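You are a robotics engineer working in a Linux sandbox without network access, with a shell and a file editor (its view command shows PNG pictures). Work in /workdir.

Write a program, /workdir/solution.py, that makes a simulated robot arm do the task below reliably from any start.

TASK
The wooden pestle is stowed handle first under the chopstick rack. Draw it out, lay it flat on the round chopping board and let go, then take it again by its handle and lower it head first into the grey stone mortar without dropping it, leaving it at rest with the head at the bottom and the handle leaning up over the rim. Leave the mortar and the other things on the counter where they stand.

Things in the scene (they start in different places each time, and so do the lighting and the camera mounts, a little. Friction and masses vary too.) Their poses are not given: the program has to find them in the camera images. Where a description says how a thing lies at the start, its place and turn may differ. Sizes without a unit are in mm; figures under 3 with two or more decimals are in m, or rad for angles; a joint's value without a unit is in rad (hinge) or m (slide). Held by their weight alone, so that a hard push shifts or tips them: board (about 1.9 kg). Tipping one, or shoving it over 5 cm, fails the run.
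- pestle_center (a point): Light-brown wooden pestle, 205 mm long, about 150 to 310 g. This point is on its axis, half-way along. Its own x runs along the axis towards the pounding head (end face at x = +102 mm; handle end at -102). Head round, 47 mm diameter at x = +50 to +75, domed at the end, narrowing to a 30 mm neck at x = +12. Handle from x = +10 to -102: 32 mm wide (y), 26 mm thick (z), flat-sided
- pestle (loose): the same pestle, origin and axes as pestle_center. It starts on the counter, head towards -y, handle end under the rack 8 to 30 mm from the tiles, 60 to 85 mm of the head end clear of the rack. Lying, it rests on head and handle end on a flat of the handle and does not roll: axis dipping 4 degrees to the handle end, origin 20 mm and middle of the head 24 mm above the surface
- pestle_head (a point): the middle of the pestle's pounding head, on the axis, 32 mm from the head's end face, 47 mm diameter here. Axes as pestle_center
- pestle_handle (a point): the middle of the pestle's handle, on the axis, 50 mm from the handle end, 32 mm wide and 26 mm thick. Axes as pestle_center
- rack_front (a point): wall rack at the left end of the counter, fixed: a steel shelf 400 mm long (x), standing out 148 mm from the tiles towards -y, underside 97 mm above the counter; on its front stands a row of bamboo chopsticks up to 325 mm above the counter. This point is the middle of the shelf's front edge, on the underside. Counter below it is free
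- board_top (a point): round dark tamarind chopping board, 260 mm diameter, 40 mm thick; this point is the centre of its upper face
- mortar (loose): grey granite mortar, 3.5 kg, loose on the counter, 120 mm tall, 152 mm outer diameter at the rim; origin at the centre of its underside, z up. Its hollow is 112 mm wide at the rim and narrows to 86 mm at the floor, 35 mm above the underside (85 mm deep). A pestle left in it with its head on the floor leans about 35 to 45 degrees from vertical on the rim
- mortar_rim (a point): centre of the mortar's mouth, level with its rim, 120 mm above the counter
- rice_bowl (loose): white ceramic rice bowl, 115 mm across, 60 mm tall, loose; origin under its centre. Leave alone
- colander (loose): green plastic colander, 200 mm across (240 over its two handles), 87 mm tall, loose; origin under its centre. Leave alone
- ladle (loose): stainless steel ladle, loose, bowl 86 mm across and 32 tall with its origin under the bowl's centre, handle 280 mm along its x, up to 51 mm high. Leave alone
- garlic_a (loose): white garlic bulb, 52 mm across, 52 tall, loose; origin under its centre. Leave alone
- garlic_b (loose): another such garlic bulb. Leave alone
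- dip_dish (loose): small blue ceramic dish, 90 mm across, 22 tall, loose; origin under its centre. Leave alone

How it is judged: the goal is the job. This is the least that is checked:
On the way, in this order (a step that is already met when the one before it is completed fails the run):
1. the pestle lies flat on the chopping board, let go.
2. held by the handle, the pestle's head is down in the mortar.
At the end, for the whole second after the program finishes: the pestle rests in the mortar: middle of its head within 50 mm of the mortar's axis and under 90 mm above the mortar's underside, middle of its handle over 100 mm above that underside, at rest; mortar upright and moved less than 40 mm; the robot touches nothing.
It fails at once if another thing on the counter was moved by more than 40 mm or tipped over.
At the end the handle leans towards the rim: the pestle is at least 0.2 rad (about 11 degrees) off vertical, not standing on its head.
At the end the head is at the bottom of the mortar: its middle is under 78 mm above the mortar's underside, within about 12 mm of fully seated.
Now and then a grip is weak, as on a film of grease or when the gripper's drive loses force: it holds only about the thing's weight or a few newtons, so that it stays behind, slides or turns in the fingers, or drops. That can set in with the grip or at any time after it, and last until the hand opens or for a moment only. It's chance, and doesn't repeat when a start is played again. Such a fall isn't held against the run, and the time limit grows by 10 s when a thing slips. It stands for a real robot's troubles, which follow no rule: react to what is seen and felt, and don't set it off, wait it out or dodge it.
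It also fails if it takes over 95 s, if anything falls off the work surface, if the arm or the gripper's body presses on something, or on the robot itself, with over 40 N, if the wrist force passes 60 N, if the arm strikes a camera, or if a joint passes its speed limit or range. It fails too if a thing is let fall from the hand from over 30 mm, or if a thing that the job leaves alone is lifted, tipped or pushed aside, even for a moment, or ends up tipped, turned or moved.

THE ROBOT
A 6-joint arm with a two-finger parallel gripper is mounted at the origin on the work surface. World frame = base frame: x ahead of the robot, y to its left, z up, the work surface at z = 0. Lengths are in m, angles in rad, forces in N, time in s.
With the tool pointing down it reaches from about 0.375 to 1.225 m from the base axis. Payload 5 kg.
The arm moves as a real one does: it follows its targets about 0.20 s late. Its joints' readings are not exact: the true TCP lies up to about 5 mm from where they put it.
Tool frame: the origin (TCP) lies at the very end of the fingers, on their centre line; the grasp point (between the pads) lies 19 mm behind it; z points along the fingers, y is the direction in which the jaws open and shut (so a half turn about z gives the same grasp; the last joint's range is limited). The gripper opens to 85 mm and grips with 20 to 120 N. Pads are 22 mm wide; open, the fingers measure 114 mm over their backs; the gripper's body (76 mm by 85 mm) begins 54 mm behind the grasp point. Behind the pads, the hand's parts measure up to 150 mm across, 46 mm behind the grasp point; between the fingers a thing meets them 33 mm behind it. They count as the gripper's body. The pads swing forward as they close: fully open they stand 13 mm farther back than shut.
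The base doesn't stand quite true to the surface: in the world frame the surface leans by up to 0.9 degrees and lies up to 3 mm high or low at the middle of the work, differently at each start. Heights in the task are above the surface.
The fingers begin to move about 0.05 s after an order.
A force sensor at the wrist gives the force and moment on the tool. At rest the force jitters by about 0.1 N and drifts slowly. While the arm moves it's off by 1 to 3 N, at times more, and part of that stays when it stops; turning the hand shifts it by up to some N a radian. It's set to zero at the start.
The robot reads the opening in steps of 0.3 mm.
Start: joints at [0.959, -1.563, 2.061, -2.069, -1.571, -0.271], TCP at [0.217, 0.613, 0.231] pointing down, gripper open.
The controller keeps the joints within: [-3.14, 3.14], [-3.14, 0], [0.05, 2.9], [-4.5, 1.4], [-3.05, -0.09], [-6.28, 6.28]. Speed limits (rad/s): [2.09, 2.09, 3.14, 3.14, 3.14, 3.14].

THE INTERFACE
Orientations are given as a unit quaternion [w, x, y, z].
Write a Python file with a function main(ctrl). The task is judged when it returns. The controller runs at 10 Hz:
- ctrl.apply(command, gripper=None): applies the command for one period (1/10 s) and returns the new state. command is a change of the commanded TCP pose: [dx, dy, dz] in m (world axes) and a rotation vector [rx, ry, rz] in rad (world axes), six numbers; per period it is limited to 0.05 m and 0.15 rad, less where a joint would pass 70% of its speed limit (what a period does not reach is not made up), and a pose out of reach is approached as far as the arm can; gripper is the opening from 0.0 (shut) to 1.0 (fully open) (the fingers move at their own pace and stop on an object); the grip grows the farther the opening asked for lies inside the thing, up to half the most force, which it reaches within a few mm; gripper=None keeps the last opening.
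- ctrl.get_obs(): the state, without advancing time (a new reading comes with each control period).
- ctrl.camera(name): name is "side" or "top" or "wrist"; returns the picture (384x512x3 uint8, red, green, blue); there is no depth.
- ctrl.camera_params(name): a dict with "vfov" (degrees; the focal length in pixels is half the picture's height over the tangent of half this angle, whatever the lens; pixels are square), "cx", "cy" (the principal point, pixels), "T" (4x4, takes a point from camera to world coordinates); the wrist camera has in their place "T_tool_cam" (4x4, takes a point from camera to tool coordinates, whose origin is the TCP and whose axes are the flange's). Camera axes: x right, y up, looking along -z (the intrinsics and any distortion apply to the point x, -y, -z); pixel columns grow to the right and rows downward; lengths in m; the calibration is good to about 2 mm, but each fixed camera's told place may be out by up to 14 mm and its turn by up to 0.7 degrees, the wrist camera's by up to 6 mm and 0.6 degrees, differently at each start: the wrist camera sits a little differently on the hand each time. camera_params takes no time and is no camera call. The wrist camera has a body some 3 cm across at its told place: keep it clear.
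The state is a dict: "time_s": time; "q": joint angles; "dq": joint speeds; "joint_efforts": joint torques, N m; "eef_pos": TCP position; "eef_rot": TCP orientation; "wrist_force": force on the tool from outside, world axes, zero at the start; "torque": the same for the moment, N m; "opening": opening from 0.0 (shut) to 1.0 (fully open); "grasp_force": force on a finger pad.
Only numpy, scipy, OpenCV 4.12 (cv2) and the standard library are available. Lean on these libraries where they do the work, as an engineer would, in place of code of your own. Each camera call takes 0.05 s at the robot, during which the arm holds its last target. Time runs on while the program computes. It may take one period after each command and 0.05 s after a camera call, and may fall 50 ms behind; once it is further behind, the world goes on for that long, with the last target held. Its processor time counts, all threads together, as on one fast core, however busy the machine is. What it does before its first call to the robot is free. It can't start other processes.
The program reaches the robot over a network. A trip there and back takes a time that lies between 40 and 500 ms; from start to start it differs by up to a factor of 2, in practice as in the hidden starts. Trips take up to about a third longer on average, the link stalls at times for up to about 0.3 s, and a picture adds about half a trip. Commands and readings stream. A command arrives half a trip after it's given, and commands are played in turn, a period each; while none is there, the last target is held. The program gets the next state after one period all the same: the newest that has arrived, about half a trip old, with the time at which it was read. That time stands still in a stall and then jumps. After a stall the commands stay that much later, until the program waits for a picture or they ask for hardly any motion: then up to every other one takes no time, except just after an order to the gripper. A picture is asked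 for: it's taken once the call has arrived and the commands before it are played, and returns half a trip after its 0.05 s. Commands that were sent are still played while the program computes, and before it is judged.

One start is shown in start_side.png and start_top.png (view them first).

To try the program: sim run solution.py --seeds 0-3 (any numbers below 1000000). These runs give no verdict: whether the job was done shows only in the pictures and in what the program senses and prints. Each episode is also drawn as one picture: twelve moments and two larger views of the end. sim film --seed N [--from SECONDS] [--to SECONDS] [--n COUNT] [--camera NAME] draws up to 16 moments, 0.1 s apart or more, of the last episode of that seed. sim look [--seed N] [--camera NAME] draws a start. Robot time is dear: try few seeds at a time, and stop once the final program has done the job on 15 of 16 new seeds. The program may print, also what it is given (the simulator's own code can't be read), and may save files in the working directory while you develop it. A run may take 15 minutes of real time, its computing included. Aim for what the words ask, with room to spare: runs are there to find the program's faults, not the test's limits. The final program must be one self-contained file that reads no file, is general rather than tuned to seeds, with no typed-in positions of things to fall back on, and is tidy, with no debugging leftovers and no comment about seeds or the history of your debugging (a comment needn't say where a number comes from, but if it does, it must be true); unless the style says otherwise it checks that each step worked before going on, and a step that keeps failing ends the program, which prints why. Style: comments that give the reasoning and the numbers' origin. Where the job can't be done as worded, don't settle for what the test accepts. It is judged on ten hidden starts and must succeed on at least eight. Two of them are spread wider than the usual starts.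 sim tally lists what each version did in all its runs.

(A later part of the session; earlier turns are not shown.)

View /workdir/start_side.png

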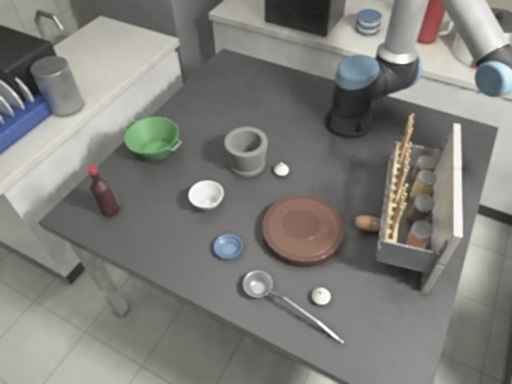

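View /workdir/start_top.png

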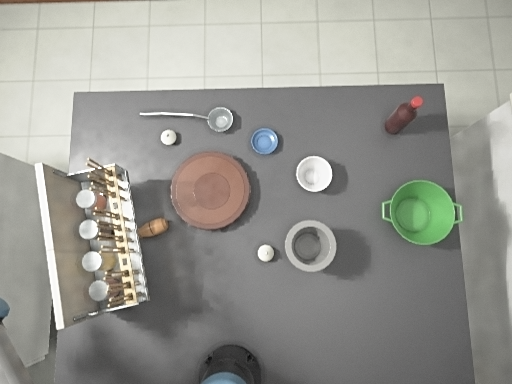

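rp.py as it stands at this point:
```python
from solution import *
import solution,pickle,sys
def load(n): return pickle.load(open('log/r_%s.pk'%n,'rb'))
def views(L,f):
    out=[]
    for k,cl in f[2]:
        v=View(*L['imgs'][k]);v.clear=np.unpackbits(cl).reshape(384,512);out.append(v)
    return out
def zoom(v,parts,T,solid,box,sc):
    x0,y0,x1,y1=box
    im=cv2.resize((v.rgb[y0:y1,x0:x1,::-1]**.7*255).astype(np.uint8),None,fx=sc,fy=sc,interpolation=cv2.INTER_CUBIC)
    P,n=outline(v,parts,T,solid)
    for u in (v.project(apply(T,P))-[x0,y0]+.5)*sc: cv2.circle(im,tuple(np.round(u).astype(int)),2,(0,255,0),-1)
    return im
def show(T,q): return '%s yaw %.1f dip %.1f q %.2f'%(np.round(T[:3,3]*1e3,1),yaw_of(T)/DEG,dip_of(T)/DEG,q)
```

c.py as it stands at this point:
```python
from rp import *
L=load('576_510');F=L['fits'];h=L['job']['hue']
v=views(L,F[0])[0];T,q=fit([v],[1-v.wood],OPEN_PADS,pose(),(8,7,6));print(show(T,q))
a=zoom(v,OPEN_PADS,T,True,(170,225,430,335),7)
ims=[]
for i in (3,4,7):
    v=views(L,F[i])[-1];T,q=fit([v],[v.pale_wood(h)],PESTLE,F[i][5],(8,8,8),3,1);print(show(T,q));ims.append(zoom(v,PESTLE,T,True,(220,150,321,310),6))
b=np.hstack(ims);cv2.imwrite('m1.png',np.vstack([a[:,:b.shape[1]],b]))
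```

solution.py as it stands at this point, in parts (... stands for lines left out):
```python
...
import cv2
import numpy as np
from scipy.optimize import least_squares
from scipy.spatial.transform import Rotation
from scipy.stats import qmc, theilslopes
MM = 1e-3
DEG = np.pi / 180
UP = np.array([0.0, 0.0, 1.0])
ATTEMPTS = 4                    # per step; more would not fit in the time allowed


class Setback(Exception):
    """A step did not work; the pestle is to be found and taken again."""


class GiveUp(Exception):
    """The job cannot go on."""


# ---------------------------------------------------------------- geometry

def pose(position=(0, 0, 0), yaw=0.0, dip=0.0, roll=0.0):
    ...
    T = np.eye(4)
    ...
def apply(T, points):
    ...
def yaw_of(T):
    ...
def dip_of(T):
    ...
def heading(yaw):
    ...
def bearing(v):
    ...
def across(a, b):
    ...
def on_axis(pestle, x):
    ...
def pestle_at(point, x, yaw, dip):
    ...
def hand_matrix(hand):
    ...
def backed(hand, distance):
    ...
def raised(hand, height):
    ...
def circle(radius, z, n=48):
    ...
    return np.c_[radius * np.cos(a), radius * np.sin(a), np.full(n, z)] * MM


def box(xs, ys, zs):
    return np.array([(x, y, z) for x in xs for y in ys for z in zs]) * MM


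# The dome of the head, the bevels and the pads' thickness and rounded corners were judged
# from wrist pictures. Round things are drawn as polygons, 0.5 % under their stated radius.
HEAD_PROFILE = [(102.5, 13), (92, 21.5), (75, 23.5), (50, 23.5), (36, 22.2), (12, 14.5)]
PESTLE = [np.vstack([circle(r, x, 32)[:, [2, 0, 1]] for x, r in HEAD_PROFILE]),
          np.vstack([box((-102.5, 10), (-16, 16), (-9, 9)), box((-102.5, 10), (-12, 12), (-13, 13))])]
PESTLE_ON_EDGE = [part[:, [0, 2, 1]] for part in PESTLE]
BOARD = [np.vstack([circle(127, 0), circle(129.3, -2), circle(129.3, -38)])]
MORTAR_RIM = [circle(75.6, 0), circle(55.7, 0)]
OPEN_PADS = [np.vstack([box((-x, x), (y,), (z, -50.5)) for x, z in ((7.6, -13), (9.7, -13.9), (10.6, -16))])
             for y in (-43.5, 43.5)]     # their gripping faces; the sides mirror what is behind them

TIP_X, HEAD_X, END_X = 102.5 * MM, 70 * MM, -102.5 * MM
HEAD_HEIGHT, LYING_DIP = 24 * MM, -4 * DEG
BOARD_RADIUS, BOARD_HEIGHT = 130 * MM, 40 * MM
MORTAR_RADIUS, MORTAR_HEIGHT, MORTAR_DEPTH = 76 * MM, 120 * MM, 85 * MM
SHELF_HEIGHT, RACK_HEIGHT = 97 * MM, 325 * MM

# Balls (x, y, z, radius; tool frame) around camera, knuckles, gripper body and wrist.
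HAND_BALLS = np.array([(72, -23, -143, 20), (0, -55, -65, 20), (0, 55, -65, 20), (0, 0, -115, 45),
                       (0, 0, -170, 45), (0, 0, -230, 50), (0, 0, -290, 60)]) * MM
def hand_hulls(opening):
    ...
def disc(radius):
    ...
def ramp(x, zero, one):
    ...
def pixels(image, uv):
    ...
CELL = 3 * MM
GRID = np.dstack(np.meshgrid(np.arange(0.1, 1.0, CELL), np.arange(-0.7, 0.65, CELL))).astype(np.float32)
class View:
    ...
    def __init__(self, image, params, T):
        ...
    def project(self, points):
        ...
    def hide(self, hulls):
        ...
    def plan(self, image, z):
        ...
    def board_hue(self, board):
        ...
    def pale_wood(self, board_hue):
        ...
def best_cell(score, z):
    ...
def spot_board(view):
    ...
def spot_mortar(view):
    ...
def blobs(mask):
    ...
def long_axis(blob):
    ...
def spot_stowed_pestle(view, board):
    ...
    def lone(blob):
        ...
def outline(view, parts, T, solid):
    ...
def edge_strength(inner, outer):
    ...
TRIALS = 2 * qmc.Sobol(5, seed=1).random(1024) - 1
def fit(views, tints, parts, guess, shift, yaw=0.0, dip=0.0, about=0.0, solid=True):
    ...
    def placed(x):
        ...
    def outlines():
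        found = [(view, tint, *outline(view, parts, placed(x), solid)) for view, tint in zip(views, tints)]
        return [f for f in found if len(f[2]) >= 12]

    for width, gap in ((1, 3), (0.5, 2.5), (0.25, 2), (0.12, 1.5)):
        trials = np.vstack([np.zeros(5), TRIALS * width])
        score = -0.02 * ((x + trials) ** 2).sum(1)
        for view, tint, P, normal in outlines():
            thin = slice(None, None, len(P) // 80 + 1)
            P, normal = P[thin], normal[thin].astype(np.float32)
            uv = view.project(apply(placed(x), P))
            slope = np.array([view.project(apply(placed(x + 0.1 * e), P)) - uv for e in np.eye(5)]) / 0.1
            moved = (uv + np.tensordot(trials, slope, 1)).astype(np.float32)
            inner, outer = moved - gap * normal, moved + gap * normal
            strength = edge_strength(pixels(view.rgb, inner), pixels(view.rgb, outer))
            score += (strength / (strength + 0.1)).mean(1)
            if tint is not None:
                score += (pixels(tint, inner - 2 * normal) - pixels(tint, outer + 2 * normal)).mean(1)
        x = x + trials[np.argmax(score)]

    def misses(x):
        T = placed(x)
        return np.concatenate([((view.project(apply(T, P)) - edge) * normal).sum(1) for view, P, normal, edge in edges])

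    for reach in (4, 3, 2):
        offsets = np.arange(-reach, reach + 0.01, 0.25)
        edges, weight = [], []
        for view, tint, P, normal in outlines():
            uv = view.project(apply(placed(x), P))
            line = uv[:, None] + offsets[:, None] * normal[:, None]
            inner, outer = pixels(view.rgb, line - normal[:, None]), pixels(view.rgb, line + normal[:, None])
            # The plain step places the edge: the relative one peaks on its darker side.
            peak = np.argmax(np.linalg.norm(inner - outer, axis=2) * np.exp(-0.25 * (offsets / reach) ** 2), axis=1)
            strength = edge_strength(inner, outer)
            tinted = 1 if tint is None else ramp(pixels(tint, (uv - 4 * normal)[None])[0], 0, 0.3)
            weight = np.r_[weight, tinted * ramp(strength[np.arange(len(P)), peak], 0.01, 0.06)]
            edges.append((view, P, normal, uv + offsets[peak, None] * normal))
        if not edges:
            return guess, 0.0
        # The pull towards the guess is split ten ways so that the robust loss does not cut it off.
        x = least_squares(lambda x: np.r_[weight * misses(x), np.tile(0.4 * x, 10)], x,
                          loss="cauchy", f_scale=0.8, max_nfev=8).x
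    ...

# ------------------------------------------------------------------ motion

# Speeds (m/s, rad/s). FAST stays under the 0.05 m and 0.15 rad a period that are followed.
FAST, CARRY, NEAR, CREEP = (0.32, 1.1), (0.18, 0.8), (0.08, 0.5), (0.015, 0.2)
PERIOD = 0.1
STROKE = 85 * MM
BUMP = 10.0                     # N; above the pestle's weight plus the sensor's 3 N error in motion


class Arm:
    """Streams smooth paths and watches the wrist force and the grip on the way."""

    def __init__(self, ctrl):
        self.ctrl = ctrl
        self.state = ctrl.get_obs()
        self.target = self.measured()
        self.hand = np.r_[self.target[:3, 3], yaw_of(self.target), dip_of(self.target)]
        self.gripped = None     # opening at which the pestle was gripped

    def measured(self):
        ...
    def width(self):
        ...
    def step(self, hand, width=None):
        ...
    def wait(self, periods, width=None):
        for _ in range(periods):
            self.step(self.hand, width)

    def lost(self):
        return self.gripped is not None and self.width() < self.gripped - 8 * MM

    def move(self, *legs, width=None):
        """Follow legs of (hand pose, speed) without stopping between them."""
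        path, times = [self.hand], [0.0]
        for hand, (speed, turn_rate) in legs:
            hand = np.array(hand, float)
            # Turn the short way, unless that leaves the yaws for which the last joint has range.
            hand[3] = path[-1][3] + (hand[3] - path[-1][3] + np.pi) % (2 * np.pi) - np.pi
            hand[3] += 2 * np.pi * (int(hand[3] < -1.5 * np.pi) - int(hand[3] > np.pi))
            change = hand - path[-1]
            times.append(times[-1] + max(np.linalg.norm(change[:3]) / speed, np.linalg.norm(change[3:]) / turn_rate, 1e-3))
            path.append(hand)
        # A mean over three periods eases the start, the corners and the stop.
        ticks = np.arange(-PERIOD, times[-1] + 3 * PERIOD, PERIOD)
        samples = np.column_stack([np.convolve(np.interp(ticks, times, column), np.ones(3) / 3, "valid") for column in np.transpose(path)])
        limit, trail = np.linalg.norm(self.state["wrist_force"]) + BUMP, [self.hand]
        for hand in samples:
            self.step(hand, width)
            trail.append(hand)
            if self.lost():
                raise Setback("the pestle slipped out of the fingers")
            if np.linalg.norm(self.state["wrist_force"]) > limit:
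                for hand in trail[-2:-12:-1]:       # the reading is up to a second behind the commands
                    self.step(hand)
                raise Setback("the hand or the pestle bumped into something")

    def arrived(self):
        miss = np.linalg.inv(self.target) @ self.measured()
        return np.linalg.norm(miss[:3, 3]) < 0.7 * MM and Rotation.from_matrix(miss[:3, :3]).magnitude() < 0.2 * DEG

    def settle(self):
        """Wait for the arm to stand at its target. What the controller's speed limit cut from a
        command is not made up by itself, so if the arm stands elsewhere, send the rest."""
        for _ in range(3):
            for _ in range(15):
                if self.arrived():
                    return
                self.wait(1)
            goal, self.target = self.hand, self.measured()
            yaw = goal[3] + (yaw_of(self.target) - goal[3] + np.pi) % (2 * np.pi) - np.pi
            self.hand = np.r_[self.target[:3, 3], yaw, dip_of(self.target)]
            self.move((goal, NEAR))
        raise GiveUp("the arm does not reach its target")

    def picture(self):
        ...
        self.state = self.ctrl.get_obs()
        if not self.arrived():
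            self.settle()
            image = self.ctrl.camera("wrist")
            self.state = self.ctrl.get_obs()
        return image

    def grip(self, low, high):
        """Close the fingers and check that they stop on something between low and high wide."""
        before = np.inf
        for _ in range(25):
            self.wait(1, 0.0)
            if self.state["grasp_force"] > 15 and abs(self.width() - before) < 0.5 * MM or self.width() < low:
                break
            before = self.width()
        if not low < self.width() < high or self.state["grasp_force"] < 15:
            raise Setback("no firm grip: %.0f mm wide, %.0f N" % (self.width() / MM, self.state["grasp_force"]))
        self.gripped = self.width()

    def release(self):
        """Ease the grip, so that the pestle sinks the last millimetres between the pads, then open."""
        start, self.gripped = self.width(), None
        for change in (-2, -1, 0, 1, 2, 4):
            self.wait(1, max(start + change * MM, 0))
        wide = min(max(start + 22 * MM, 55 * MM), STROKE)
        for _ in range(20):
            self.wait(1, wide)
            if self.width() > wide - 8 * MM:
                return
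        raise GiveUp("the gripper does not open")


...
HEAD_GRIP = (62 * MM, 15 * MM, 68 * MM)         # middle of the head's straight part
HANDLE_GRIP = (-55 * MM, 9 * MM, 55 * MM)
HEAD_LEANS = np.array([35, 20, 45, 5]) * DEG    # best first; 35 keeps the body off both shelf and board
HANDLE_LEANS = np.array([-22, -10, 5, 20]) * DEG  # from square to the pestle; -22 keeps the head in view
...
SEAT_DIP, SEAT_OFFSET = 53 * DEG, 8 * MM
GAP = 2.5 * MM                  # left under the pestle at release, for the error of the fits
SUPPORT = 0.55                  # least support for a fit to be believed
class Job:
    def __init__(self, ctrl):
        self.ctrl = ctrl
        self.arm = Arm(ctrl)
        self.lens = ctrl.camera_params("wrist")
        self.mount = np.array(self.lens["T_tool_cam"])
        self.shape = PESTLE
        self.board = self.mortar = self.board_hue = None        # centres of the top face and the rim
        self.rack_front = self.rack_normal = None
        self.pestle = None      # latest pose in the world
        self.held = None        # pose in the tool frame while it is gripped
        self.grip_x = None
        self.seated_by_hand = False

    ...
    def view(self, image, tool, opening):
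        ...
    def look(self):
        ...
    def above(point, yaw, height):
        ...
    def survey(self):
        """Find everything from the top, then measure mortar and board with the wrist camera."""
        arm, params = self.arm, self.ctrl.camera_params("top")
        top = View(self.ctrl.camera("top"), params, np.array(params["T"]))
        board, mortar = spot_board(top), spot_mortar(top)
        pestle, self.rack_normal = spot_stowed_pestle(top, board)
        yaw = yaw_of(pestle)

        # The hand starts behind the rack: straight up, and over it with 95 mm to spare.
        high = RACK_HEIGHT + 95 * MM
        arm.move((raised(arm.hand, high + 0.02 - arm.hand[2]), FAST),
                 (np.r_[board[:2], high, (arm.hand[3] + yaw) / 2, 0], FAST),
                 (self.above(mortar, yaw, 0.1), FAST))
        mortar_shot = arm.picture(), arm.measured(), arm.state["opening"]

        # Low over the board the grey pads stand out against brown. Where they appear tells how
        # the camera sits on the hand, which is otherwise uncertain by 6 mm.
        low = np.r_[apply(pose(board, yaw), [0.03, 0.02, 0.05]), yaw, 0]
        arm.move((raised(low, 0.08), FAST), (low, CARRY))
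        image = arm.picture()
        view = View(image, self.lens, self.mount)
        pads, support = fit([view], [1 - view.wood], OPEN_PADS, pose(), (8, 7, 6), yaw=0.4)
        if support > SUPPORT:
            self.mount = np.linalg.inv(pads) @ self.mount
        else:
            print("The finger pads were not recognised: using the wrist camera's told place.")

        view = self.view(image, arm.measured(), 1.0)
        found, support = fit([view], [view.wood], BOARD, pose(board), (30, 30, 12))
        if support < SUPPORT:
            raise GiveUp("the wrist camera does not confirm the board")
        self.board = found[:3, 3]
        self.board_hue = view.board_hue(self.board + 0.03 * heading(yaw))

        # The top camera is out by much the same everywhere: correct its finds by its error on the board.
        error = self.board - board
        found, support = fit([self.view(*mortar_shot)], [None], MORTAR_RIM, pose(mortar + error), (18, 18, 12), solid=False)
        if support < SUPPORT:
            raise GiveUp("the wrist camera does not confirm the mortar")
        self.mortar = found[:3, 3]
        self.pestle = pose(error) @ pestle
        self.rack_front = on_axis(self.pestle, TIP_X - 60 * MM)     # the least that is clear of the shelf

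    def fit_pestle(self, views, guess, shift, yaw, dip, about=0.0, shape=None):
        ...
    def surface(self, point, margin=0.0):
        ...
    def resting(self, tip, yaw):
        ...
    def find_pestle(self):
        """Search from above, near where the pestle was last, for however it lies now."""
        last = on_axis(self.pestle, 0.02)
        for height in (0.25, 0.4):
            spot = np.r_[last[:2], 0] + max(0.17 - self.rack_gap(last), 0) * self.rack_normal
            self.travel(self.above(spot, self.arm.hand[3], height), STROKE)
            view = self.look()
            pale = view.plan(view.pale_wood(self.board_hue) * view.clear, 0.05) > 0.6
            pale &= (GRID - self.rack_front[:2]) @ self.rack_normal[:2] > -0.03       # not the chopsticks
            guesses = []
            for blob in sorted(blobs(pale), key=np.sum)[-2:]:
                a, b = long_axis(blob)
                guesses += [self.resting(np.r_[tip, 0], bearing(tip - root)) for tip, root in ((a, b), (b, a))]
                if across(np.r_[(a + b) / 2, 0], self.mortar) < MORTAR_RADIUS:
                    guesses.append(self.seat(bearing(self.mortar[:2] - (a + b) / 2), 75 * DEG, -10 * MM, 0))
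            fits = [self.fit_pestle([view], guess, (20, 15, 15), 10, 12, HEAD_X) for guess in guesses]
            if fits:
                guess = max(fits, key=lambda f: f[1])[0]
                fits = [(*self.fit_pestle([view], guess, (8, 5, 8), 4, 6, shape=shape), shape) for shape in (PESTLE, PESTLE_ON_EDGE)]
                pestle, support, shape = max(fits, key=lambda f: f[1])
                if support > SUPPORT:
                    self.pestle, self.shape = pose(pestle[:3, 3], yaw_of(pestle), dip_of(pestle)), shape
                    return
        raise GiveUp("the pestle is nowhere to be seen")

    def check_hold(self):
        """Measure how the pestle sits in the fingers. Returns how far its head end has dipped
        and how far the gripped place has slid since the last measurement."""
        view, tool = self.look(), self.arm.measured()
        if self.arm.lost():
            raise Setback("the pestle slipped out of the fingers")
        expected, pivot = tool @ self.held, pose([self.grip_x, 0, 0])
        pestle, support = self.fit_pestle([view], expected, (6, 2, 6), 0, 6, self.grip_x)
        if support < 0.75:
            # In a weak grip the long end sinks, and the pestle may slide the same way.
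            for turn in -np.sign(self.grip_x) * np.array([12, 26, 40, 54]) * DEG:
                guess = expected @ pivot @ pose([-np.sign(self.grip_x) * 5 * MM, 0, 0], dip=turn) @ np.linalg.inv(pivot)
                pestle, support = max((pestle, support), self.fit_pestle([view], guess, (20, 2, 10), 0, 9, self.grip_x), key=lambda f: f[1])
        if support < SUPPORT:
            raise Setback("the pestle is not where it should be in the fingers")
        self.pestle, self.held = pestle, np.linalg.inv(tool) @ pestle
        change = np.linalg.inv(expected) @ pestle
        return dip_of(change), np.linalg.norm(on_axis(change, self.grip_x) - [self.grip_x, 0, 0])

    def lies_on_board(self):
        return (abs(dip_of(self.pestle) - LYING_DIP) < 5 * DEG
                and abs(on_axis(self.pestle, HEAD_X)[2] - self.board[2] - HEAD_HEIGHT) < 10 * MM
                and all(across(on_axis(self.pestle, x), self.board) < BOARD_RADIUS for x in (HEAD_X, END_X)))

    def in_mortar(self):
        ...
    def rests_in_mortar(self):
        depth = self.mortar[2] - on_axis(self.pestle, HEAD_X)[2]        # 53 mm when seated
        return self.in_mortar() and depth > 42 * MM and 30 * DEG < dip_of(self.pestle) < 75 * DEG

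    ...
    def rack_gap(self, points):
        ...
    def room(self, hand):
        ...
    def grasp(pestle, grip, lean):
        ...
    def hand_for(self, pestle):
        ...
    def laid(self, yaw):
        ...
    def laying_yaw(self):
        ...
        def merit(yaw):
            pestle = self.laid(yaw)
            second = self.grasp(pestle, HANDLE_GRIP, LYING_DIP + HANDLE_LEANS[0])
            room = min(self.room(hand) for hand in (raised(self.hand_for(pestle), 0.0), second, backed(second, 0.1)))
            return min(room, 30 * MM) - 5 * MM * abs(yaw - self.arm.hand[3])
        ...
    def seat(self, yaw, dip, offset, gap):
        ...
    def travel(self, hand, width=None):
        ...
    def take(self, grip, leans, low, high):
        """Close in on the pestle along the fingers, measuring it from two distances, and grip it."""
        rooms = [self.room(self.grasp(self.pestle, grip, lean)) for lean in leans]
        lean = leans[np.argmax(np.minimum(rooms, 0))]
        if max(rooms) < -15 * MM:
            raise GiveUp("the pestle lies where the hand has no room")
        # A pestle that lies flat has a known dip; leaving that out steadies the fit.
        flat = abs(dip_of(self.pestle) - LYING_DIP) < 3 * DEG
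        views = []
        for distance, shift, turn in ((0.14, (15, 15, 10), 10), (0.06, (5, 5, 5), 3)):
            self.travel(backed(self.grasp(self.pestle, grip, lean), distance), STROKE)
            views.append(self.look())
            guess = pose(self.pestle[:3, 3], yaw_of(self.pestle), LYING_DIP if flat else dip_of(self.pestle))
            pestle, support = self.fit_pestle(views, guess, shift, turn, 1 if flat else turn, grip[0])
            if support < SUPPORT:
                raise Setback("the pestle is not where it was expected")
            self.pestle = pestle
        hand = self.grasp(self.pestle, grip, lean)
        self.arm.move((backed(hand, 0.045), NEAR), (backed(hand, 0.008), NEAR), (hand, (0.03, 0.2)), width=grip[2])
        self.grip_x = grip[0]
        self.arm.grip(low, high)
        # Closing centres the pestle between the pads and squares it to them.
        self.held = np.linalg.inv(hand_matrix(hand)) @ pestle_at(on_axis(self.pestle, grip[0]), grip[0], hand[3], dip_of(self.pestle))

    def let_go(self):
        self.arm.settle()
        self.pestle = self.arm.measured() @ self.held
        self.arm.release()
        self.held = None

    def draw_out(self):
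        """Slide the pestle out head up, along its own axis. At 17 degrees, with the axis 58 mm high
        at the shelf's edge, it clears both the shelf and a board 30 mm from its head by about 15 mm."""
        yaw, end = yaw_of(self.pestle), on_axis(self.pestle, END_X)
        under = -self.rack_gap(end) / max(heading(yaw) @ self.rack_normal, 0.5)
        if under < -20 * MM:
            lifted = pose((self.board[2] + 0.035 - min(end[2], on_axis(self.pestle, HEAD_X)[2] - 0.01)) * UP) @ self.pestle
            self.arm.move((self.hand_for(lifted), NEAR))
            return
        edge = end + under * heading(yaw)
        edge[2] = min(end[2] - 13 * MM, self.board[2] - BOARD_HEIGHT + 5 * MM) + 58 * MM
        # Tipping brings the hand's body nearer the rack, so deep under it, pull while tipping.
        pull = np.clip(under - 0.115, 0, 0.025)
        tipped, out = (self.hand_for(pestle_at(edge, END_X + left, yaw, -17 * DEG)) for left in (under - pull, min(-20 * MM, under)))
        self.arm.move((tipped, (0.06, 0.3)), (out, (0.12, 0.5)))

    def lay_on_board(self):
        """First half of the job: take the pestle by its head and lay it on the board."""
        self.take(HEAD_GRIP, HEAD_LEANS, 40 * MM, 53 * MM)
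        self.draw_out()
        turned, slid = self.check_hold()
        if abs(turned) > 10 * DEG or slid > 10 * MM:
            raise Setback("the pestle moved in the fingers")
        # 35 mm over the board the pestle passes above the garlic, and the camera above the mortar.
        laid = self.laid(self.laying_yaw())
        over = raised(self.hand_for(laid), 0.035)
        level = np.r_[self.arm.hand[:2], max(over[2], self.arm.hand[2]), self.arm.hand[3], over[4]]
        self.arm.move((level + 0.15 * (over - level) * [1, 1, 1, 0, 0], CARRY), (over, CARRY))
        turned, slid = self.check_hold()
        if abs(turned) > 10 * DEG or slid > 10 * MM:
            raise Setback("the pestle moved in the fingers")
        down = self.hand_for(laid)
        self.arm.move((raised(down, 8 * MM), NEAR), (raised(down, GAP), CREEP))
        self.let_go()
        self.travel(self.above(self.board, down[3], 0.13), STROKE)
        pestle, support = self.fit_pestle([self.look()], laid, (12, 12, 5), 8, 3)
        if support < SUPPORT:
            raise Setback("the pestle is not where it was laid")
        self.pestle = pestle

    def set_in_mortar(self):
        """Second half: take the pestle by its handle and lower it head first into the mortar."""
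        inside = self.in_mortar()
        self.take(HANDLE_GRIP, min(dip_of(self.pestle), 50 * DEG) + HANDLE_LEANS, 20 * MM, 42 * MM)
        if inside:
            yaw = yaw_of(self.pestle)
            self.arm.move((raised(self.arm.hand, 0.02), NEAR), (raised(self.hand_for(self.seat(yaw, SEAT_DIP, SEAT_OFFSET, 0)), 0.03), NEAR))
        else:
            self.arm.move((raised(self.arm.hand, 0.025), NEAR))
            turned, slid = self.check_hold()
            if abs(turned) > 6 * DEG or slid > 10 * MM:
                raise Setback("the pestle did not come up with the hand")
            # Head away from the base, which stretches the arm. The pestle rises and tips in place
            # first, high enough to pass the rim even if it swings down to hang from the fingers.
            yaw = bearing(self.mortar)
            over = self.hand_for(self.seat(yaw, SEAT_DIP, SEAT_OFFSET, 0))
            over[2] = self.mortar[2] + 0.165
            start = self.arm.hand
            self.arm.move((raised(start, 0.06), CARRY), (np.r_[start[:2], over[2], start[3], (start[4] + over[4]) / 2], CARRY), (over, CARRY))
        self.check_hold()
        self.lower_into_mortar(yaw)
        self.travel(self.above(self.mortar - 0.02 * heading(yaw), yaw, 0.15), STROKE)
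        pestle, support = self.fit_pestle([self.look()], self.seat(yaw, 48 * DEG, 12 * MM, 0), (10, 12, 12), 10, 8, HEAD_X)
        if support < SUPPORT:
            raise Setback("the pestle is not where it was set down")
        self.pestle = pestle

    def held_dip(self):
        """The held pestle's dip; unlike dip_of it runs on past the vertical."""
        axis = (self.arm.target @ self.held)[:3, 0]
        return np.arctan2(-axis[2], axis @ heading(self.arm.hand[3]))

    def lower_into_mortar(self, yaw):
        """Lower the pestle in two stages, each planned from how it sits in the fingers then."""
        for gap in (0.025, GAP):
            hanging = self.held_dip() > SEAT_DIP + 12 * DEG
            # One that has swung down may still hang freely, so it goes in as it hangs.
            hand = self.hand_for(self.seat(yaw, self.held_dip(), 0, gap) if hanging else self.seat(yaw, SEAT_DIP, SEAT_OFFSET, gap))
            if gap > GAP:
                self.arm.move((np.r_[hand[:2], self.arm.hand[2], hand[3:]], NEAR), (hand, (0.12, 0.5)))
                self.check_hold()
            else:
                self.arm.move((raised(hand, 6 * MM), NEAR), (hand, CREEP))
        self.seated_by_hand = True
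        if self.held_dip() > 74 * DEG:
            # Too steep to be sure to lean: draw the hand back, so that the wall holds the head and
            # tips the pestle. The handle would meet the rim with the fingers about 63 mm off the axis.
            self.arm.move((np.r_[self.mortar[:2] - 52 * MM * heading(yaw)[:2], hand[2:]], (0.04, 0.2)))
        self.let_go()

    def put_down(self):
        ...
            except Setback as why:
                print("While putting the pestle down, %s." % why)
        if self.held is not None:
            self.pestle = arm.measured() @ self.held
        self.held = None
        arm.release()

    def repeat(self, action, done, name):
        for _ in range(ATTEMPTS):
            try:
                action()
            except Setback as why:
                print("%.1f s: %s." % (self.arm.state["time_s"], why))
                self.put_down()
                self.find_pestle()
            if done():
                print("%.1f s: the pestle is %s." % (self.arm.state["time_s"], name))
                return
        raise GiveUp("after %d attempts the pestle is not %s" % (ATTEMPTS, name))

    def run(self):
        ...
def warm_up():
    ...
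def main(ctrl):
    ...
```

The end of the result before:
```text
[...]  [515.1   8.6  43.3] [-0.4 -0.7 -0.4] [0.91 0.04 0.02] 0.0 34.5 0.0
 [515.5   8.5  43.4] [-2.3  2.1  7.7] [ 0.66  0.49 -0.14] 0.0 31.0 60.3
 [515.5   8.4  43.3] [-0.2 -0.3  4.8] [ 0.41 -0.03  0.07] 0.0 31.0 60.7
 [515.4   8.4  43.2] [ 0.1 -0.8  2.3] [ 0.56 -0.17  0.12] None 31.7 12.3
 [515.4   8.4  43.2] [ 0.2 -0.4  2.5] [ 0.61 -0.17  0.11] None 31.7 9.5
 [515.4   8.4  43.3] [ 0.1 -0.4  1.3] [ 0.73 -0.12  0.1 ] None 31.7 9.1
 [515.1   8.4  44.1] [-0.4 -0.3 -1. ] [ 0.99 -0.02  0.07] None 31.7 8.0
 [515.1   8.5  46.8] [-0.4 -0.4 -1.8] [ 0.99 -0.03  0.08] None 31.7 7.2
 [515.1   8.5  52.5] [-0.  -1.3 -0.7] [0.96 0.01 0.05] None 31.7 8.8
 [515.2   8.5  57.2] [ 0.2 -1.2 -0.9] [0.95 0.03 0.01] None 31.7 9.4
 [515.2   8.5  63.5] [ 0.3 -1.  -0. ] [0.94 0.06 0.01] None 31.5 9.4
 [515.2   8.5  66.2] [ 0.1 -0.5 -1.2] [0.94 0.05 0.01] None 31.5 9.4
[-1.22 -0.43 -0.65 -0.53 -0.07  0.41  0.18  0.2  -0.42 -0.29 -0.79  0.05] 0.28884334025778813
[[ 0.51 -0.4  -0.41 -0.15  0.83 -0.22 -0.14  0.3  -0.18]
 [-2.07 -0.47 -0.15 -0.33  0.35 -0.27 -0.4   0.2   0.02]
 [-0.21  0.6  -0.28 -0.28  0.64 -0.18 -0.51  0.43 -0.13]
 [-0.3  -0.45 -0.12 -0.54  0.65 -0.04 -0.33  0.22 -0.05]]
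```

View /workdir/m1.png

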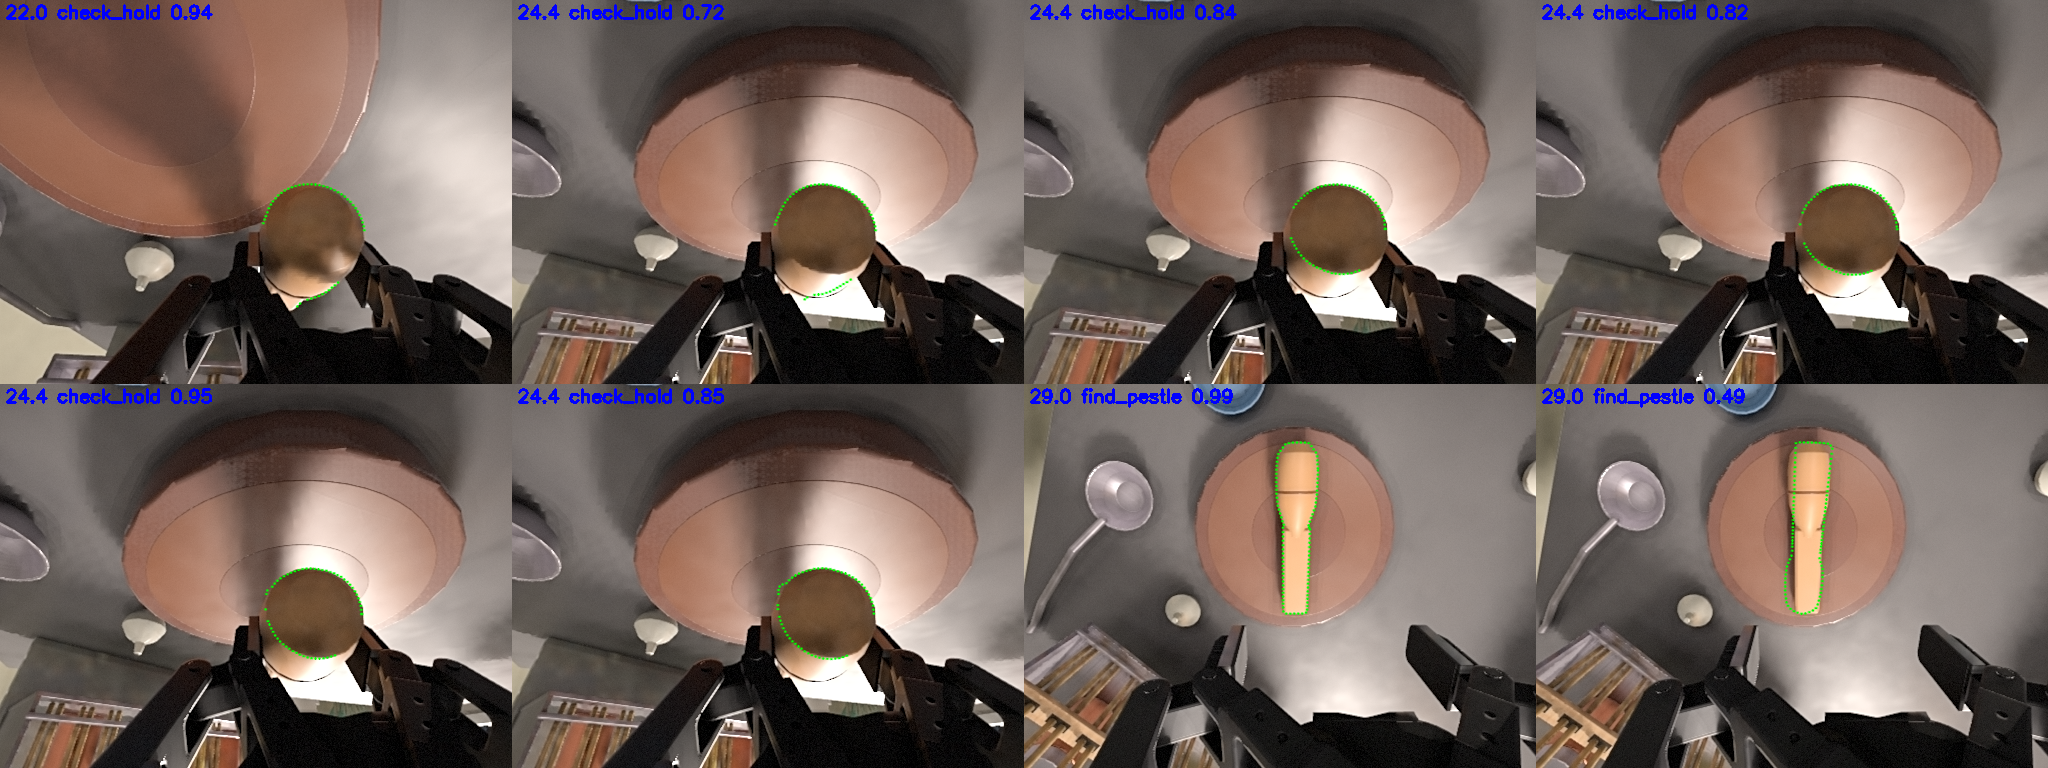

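```bash
cd /workdir; python3 - <<'E'
s=open('solution.py').read()
def rep(a,b):
    global s
    assert s.count(a)==1,(s.count(a),a); s=s.replace(a,b)
def span(a,b,new):
    global s
    i=s.index(a);j=s.index(b,i);s=s[:i]+new+s[j:]
rep('''class GiveUp(Exception):''','''class Bump(Setback):
    """The wrist felt a contact that was not planned."""


class WeakGrip(Setback):
    """The force on the pads has just fallen away."""


class GiveUp(Exception):''')
span("# The dome of the head","PESTLE_ON_EDGE",'''# The pestle's dome, bulge and bevels were fitted to wrist pictures of it lying on the board.
# Round things are drawn as polygons, a little under their stated radius.
HEAD_PROFILE = [(101.5, 12.6), (91.4, 21), (75, 23.5), (50, 23.5), (36.4, 22.4), (12, 14.7)]     # (x, radius)
PESTLE = [np.vstack([circle(r, x, 32)[:, [2, 0, 1]] for x, r in HEAD_PROFILE]),
          np.vstack([box((-99.3, 10), (-15.6, 15.6), (-9.5, 9.5)), box((-99.3, 10), (-12.4, 12.4), (-12.7, 12.7)),
                     box((-102.5,), (-12.4, 12.4), (-9.5, 9.5))])]
''')
span("OPEN_PADS =","TIP_X, HEAD_X",'''# The gripping faces of the open pads; their sides mirror what is behind them. The gap is not
# the stated 85 mm but the one with which the board's height, as seen, agreed with slow touches.
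OPEN_PADS = [np.vstack([box((-x, x), (y,), (z, -50.5)) for x, z in ((7.6, -13), (9.7, -13.9), (10.6, -16))])
             for y in (-43.75, 43.75)]

''')
rep("        x = x + trials[np.argmax(score)]\n","        x = np.clip(x + trials[np.argmax(score)], -1.3, 1.3)\n")
rep('''x = least_squares(lambda x: np.r_[weight * misses(x), np.tile(0.4 * x, 10)], x,
                          loss''','''x = least_squares(lambda x: np.r_[weight * misses(x), np.tile(0.4 * x, 10)], x, bounds=(-1.5, 1.5),
                          loss''')
rep('''BUMP = 10.0  ''','''FIRM = 25.0                     # N on a pad; sound grips read about 60, weak ones read under 15
BUMP = 10.0  ''')
rep('''        self.gripped = None     # opening at which the pestle was gripped
''','''        self.gripped = None     # opening at which the pestle was gripped
        self.weakened = False   # whether this grip has been weak at any time
''')
span("    def move(self","        path, times",'''    def move(self, *legs, width=None, bump=BUMP):
        """Follow legs of (hand pose, speed) without stopping between them."""
''')
rep("max(np.linalg.norm(change[:3]) / speed, np.linalg.norm(change[3:]) / turn_rate, 1e-3))","max(np.linalg.norm(change[:3]) / speed, turn / turn_rate, 1e-3))")
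rep("            change = hand - path[-1]\n","            change = hand - path[-1]\n            turn = np.hypot(change[3], 1.5 * change[4])         # leaning swings the whole arm\n")
span("        limit, trail =","    def arrived",'''        limit, trail = np.linalg.norm(self.state["wrist_force"]) + bump, [self.hand]
        for hand in samples:
            self.step(hand, width)
            trail.append(hand)
            if np.linalg.norm(self.state["wrist_force"]) > limit:
                for hand in trail[-2:-7:-1]:        # the reading is about half a second behind the commands
                    self.step(hand)
                raise Bump("the hand or the pestle bumped into something")
            self.check_grip()

    def check_grip(self):
        if self.lost():
            raise Setback("the pestle slipped out of the fingers")
        if self.gripped is not None and not self.weakened and self.state["grasp_force"] < FIRM:
            self.weakened = True
            raise WeakGrip("the grip went weak")

''')
span("        for _ in range(3):\n            for _ in range(15)","            goal, self.target",'''        for _ in range(3):
            still = 0
            for _ in range(30):
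                if self.arrived():
                    return
                seen = self.state["time_s"]
                self.wait(1)
                if self.state["time_s"] > seen:     # in a stall the same reading repeats
                    still = still + 1 if np.abs(self.state["dq"]).max() < 0.01 else 0
                if still == 6:
                    break
''')
span("    def grip(self","    def release",'''    def grip(self, low, high):
        """Close the fingers and check that they stop firmly on something between low and high wide."""
        before = np.inf
        for _ in range(15):
            self.wait(1, 0.0)
            if self.width() < low or (self.state["grasp_force"] > FIRM and abs(self.width() - before) < 0.5 * MM):
                break
            before = self.width()
        if not low < self.width() < high or self.state["grasp_force"] < FIRM:
            raise Setback("no firm grip: %.0f mm wide, %.0f N" % (self.width() / MM, self.state["grasp_force"]))
        self.gripped, self.weakened = self.width(), False

''')
rep("for change in (-2, -1, 0, 1, 2, 4):","for change in (0, 0.5, 1, 1.5, 2, 4):")
rep('''        pads, support = fit([view], [1 - view.wood], OPEN_PADS, pose(), (8, 7, 6), yaw=0.4)
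        if support > SUPPORT:''','''        pads, support = fit([view], [1 - view.wood], OPEN_PADS, pose(), (7, 7, 6), yaw=0.4)
        if support > 0.45:      # the finger links hide part of the outline''')
span("    def check_hold","    def lies_on_board",'''    def head_has_moved(self):
        """Whether the pestle has shifted in a grip on its head. The camera sees little but the
        head's end then: enough to notice a shift, not enough to plan on a new pose."""
        view = self.look()
        self.arm.check_grip()
        expected = self.arm.measured() @ self.held
        pestle, support = self.fit_pestle([view], expected, (6, 1, 6), 0, 10, self.grip_x)
        change = np.linalg.inv(expected) @ pestle
        slid = np.linalg.norm(on_axis(change, self.grip_x) - [self.grip_x, 0, 0])
        return support < 0.45 or abs(dip_of(change)) > 10 * DEG or slid > 8 * MM

    def measure_hold(self):
        """Measure how the pestle sits in a grip on its handle. Returns how far its head or
        the gripped place has moved since the last measurement, whichever is more."""
        view, tool = self.look(), self.arm.measured()
        if self.arm.lost():
            raise Setback("the pestle slipped out of the fingers")
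        expected = tool @ self.held
        best = self.fit_pestle([view], expected, (6, 1.5, 6), 0, 5, self.grip_x)
        if best[1] < 0.8:
            # In a weak grip the head sinks, at most until it hangs, and the pestle may slide after it.
            for turn in np.arange(0, 95 * DEG - self.held_dip(), 10 * DEG)[:6]:
                guess = expected @ pose([self.grip_x, 0, 0], dip=turn) @ pose([12 * MM - self.grip_x, 0, 0])
                best = max(best, self.fit_pestle([view], guess, (25, 1.5, 10), 0, 7, self.grip_x), key=lambda f: f[1])
            best = max(best, self.fit_pestle([view], best[0], (6, 1.5, 6), 0, 5, self.grip_x), key=lambda f: f[1])
        pestle, support = best
        if support < SUPPORT:
            raise Setback("the pestle is not where it should be in the fingers")
        moved = max(np.linalg.norm(on_axis(pestle, x) - on_axis(expected, x)) for x in (self.grip_x, HEAD_X))
        self.pestle, self.held = pestle, np.linalg.inv(tool) @ pestle
        self.grip_x = apply(np.linalg.inv(self.held), [0, 0, -HANDLE_GRIP[1]])[0]
        return moved

    def held_dip(self):
        """The held pestle's dip; unlike dip_of it runs on past the vertical."""
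        axis = (self.arm.target @ self.held)[:3, 0]
        return np.arctan2(-axis[2], axis @ heading(self.arm.hand[3]))

''')
rep("depth > 42 * MM and","depth > 38 * MM and")
rep("(raised(self.hand_for(pestle), 0.0), second","(self.hand_for(pestle), second")
rep('''        hand = self.grasp(self.pestle, grip, lean)
        self.arm.move((backed''','''        hand = self.grasp(self.pestle, grip, lean)
        if across(hand, self.board) < BOARD_RADIUS:     # its height is the better known: keep the pads' corners off it
            hand[2] = max(hand[2], self.board[2] + 2.5 * MM + 10 * MM * abs(np.sin(lean)))
        self.arm.move((backed''')
rep("        self.grip_x = grip[0]\n","        self.grip_x, self.taken_at = grip[0], hand\n")
rep("        self.grip_x = None\n","        self.grip_x = None      # where along its axis it is gripped\n        self.taken_at = None    # hand pose at which it was gripped\n")
span("    def let_go","    def draw_out",'''    def lower(self, hand, unsure=False):
        """Go down to the hand pose at which the pestle all but rests on what is under it.

        If it may have slid down in the fingers (by at most 16 mm, or the pads would have lost
        it), it lands early. So the last 18 mm are then done with a loosened grip, in which it
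        slides back before the force gets high."""
        arm = self.arm
        if not (unsure or arm.weakened):
            try:
                arm.move((raised(hand, 8 * MM), NEAR), (hand, CREEP))
                return
            except WeakGrip as why:
                self.report(why)
        arm.weakened = True
        arm.move((raised(hand, np.clip(arm.hand[2] - hand[2], 0, 18 * MM)), NEAR), bump=2 * BUMP)
        arm.wait(2, arm.gripped)
        try:
            arm.move((hand, CREEP))
        except Bump:
            pass                # it has landed

    def let_go(self):
        self.arm.settle()
        self.pestle = self.arm.measured() @ self.held
        self.held = None
        self.arm.release()

''')
span("        self.draw_out()\n","        self.let_go()",'''        self.draw_out()
        if self.head_has_moved():
            raise Setback("the pestle moved in the fingers")
        # 55 mm over the board the pestle passes above the garlic even if its handle sags, and the
        # camera above the mortar. Should the grip weaken now, the board is the place to go anyway.
        laid = self.laid(self.laying_yaw())
        over = raised(self.hand_for(laid), 0.055)
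        start = self.arm.hand
        level = np.r_[start[:2] + 0.15 * (over - start)[:2], max(over[2], start[2]), start[3], over[4]]
        try:
            self.arm.move((level, CARRY), (over, CARRY))
            unsure = self.head_has_moved()
        except WeakGrip as why:
            self.report(why)
            self.arm.move((over, CARRY))
            unsure = True
        self.lower(raised(self.hand_for(laid), GAP), unsure)
''')
rep("self.travel(self.above(self.board, down[3], 0.13), STROKE)","self.travel(self.above(self.board, over[3], 0.14), STROKE)")
span("        inside = self.in_mortar()","        self.travel(self.above(self.mortar - ",'''        inside = self.in_mortar()
        self.take(HANDLE_GRIP, min(dip_of(self.pestle), 50 * DEG) + HANDLE_LEANS, 20 * MM, 42 * MM)
        self.arm.move((raised(self.arm.hand, 0.025), NEAR))
        if self.measure_hold() > 12 * MM:
            raise Setback("the pestle did not come up with the hand")
        if not inside:
            self.carry_to_mortar()
        self.lower_into_mortar()
        yaw = self.arm.hand[3]
''')
span("    def held_dip(self):\n        \"\"\"The held pestle's dip; unlike dip_of it runs on past the vertical.\"\"\"\n        axis = (self.arm.target @ self.held)[:3, 0]\n        return np.arctan2(-axis[2], axis @ heading(self.arm.hand[3]))\n\n    def lower_into","    def repeat",'''    def carry_to_mortar(self):
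        """Rise and tip in place, then cross over, high enough for the pestle to pass the rim even if
        it swings down to hang from the fingers. Its head points away from the base, which unfolds the arm."""
        arm = self.arm
        over = self.hand_for(self.seat(bearing(self.mortar), SEAT_DIP, SEAT_OFFSET, 0))
        over[2] = self.mortar[2] + TIP_X - self.grip_x + 10 * MM
        start = arm.hand
        try:
            arm.move((raised(start, 0.06), CARRY), (np.r_[start[:2], over[2], start[3], (start[4] + over[4]) / 2], CARRY), (over, CARRY))
        except (WeakGrip, Bump) as why:
            # It may hang from the very end of its handle by now. The mortar is still the place to go.
            self.report(why)
            over[2] = self.mortar[2] + TIP_X - END_X + 5 * MM
            arm.weakened = True
            arm.move((np.r_[arm.hand[:2], over[2], arm.hand[3:]], (0.12, 0.5)), (over, (0.12, 0.6)))
        self.measure_hold()

    def lower_into_mortar(self):
        """Lower the pestle straight down in two stages, each planned from how it sits in the fingers then."""
        arm, yaw = self.arm, self.arm.hand[3]

        def seated():
            # One that has swung down may still hang freely, so it goes in as it hangs.
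            if self.held_dip() > SEAT_DIP + 8 * DEG:
                return self.hand_for(self.seat(yaw, min(self.held_dip(), 89 * DEG), 0, GAP))
            return self.hand_for(self.seat(yaw, SEAT_DIP, SEAT_OFFSET, GAP))

        for _ in range(3):
            hand = raised(seated(), 0.025)
            try:
                arm.move((np.r_[hand[:2], max(arm.hand[2], hand[2]), hand[3:]], NEAR), (hand, (0.06 if arm.weakened else 0.12, 0.5)))
            except (WeakGrip, Bump) as why:
                self.report(why)
                self.measure_hold()
                continue
            if self.measure_hold() < 12 * MM:
                break
        self.lower(seated())
        self.seated_by_hand = True
        if self.held_dip() > 72 * DEG:
            # Too steep to be sure to lean: draw the hand back, so that the wall holds the head and
            # tips the pestle. The handle would meet the rim with the fingers over 60 mm off the axis.
            arm.weakened = True
            arm.move((np.r_[self.mortar[:2] - 55 * MM * heading(yaw)[:2], arm.hand[2:]], (0.04, 0.2)), width=arm.gripped)
        self.let_go()

    def landing(self):
        """Hand pose at which a pestle held by its head can be put down: with the head well on the
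        board or well off it, as from the edge it would fall 40 mm."""
        pestle = self.arm.target @ self.held
        place = on_axis(pestle, self.grip_x)
        if self.rack_gap(on_axis(pestle, END_X)) < 0:
            way = -pestle[:3, 0]                        # under the shelf it can only go back
        else:
            way = heading(bearing(self.board - place))
        spot = next(p for p in place + np.arange(0, 0.2, 0.005)[:, None] * way
                    if not -30 * MM < across(p, self.board) - BOARD_RADIUS < 50 * MM)
        over = self.arm.hand + np.r_[spot - place, 0, 0]
        floor = self.board[2] if across(spot, self.board) < BOARD_RADIUS else self.counter
        return over, raised(over, min(floor + HEAD_HEIGHT + GAP - spot[2], 0))

    def put_down(self):
        """After a setback, free the hand without dropping the pestle: the next grip may be sound."""
        arm = self.arm
        arm.weakened = True
        try:
            if arm.gripped is not None and not arm.lost():
                if self.grip_x > 0:
                    over, down = self.landing()
                    arm.move((over, NEAR), bump=2 * BUMP)
                    self.lower(down)
                elif np.linalg.norm(arm.hand[:3] - self.taken_at[:3]) < 0.04:
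                    self.lower(raised(self.taken_at, GAP))
                elif across(on_axis(arm.target @ self.held, HEAD_X), self.mortar) < 2 * MORTAR_RADIUS:
                    # How it hangs is not known. Take it as hanging straight down from where it was
                    # gripped, and feel for the floor with a loosened grip once the head is inside.
                    self.lower(np.r_[self.mortar[:2], self.mortar[2] - MORTAR_DEPTH + TIP_X - self.grip_x, arm.hand[3:]], reach=0.05)
                else:
                    raise GiveUp("there is no safe place for the pestle, which is still in the hand")
                arm.settle()
        except Setback as why:
            self.report(why)
        if self.held is not None:
            self.pestle, self.held = arm.measured() @ self.held, None
        arm.release()

    def report(self, text):
        print("%.1f s: %s." % (self.arm.state["time_s"], text))

''')
rep("def lower(self, hand, unsure=False):","def lower(self, hand, unsure=False, reach=18 * MM):")
rep("np.clip(arm.hand[2] - hand[2], 0, 18 * MM)","np.clip(arm.hand[2] - hand[2], 0, reach)")
rep("So the last 18 mm are then done","So the last stretch (reach) is then done")
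rep('''print("%.1f s: %s." % (self.arm.state["time_s"], why))
                self.put_down()''','''self.report(why)
                self.put_down()''')
rep('''print("%.1f s: the pestle is %s." % (self.arm.state["time_s"], name))''','''self.report("the pestle is " + name)''')
rep("        self.rack_front = self.rack_normal = None\n","        self.rack_front = self.rack_normal = None\n        self.counter = None     # height of the counter at the rack\n")
rep('''        self.draw_out()
''','''        if self.counter is None:
            self.counter = on_axis(self.pestle, HEAD_X)[2] - HEAD_HEIGHT
        self.draw_out()
''')
rep("min(end[2] - 13 * MM, self.board[2] - BOARD_HEIGHT + 5 * MM) + 58 * MM","self.counter + 58 * MM")
rep("self.board[2] + 0.035 - min(","self.board[2] + 0.045 - min(")
open('solution.py','w').write(s)
E
cat > c.py <<'E'
from rp import *
for name in ['515_369','471_602','459_605','605_624','575_510','505_519']:
    L=load(name);F=L['fits'];h=L['job']['hue'];n=[f[1] for f in F]
    v=views(L,F[0])[0];T,q=fit([v],[1-v.wood],OPEN_PADS,pose(),(7,7,6),.4);print(name,'pads',show(T,q))
    G=F[5][4];T0=views(L,F[5])[0].T
    for i in (5,6):
        v=views(L,F[i])[0];g=v.T@np.linalg.inv(T0)@G
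        for err in (0,12,20,30):   # a wrong expectation stands in for a real droop
            e=g@pose([.062,0,0],dip=err*DEG)@pose([-.062,0,0])
            T,q=fit([v],[v.pale_wood(h)],PESTLE,e,(6,1,6),0,10,.062);d=np.linalg.inv(e)@T
            print('  %d: q%.2f dip%5.1f slid%4.1f'%(err,q,dip_of(d)/DEG,np.linalg.norm(on_axis(d,.062)-[.062,0,0])*1e3),end='')
        print()
    i=[i for i,x in enumerate(n) if x=='take'][2];vs=views(L,F[i+1]);T,q=fit(vs,[v.pale_wood(h) for v in vs],PESTLE,pose(F[i][5][:3,3],yaw_of(F[i][5]),-4*DEG),(5,5,5),3,1,-.055);print('  on board',show(T,q),L['job']['board'][2])
E
python3 c.py
```

```text
515_369 pads [-1.1  1.2 -0.9] yaw 0.2 dip -0.0 q 0.67
  0: q0.93 dip -0.2 slid 1.5  12: q0.95 dip-11.7 slid 1.4  20: q0.82 dip-15.0 slid 3.9  30: q0.63 dip-15.0 slid 3.1
  0: q0.93 dip  0.3 slid 1.3  12: q0.91 dip-11.6 slid 1.2  20: q0.89 dip-15.0 slid 3.8  30: q0.67 dip -1.3 slid 8.0
  on board [517.6 -41.8  58.8] yaw -87.7 dip -4.6 q 0.98 0.03976022096391375
471_602 pads [-0.6  1.2  4.1] yaw 0.1 dip -0.0 q 0.59
  0: q0.91 dip -2.0 slid 3.2  12: q0.91 dip-14.0 slid 3.3  20: q0.93 dip-15.0 slid 1.4  30: q0.83 dip -6.0 slid 9.1
  0: q0.86 dip -1.4 slid 1.6  12: q0.93 dip-11.7 slid 1.0  20: q0.88 dip-15.0 slid 0.9  30: q0.60 dip -0.7 slid 6.0
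  on board [476.1 -47.2  65.6] yaw -41.2 dip -2.9 q 0.98 0.044584303016242485
459_605 pads [2.  2.6 2.8] yaw 0.2 dip -0.0 q 0.73
  0: q0.95 dip -1.8 slid 1.2  12: q0.95 dip-13.4 slid 1.1  20: q0.85 dip-15.0 slid 4.4  30: q0.76 dip -1.9 slid 9.4
  0: q0.93 dip -1.0 slid 1.0  12: q0.95 dip-12.4 slid 1.1  20: q0.90 dip-15.0 slid 4.2  30: q0.76 dip  2.2 slid 9.4
  on board [457.8  11.3  60.4] yaw -128.6 dip -4.3 q 0.99 0.0414280763200536
605_624 pads [-1.9  3.  -2.5] yaw 0.1 dip -0.0 q 0.74
  0: q0.94 dip -3.0 slid 6.3  12: q0.94 dip-14.9 slid 6.3  20: q0.86 dip-14.5 slid 4.5  30: q0.65 dip  0.9 slid 7.7
  0: q0.72 dip -6.5 slid 7.3  12: q0.73 dip -8.7 slid 5.2  20: q0.65 dip  2.3 slid 4.7  30: q0.73 dip -2.1 slid 5.9
  on board [609.6   5.8  63.6] yaw -65.6 dip -3.7 q 0.98 0.04363586973175585
575_510 pads [-3.9 -3.1  0.5] yaw 0.2 dip -0.0 q 0.84
  0: q0.76 dip  1.5 slid 4.0  12: q0.73 dip-10.5 slid 4.0  20: q0.71 dip-15.0 slid 7.4  30: q0.68 dip 10.0 slid 8.3
  0: q0.76 dip  1.3 slid 4.0  12: q0.78 dip-10.7 slid 4.1  20: q0.68 dip-15.0 slid 8.0  30: q0.67 dip 13.2 slid 8.0
  on board [583.6  50.7  59. ] yaw -35.5 dip -2.5 q 0.95 0.041085548398934746
505_519 pads [-5.5  2.1  0.6] yaw 0.1 dip -0.0 q 0.64
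  0: q0.80 dip  0.6 slid 1.3  12: q0.80 dip-11.3 slid 1.2  20: q0.76 dip-15.0 slid 2.3  30: q0.74 dip -6.2 slid 8.8
  0: q0.91 dip -1.5 slid 1.9  12: q0.93 dip-11.9 slid 1.2  20: q0.78 dip-15.0 slid 4.2  30: q0.66 dip-15.0 slid 4.3
  on board [507.9  19.7  60.3] yaw -72.7 dip -3.1 q 0.99 0.04294062776118529
```

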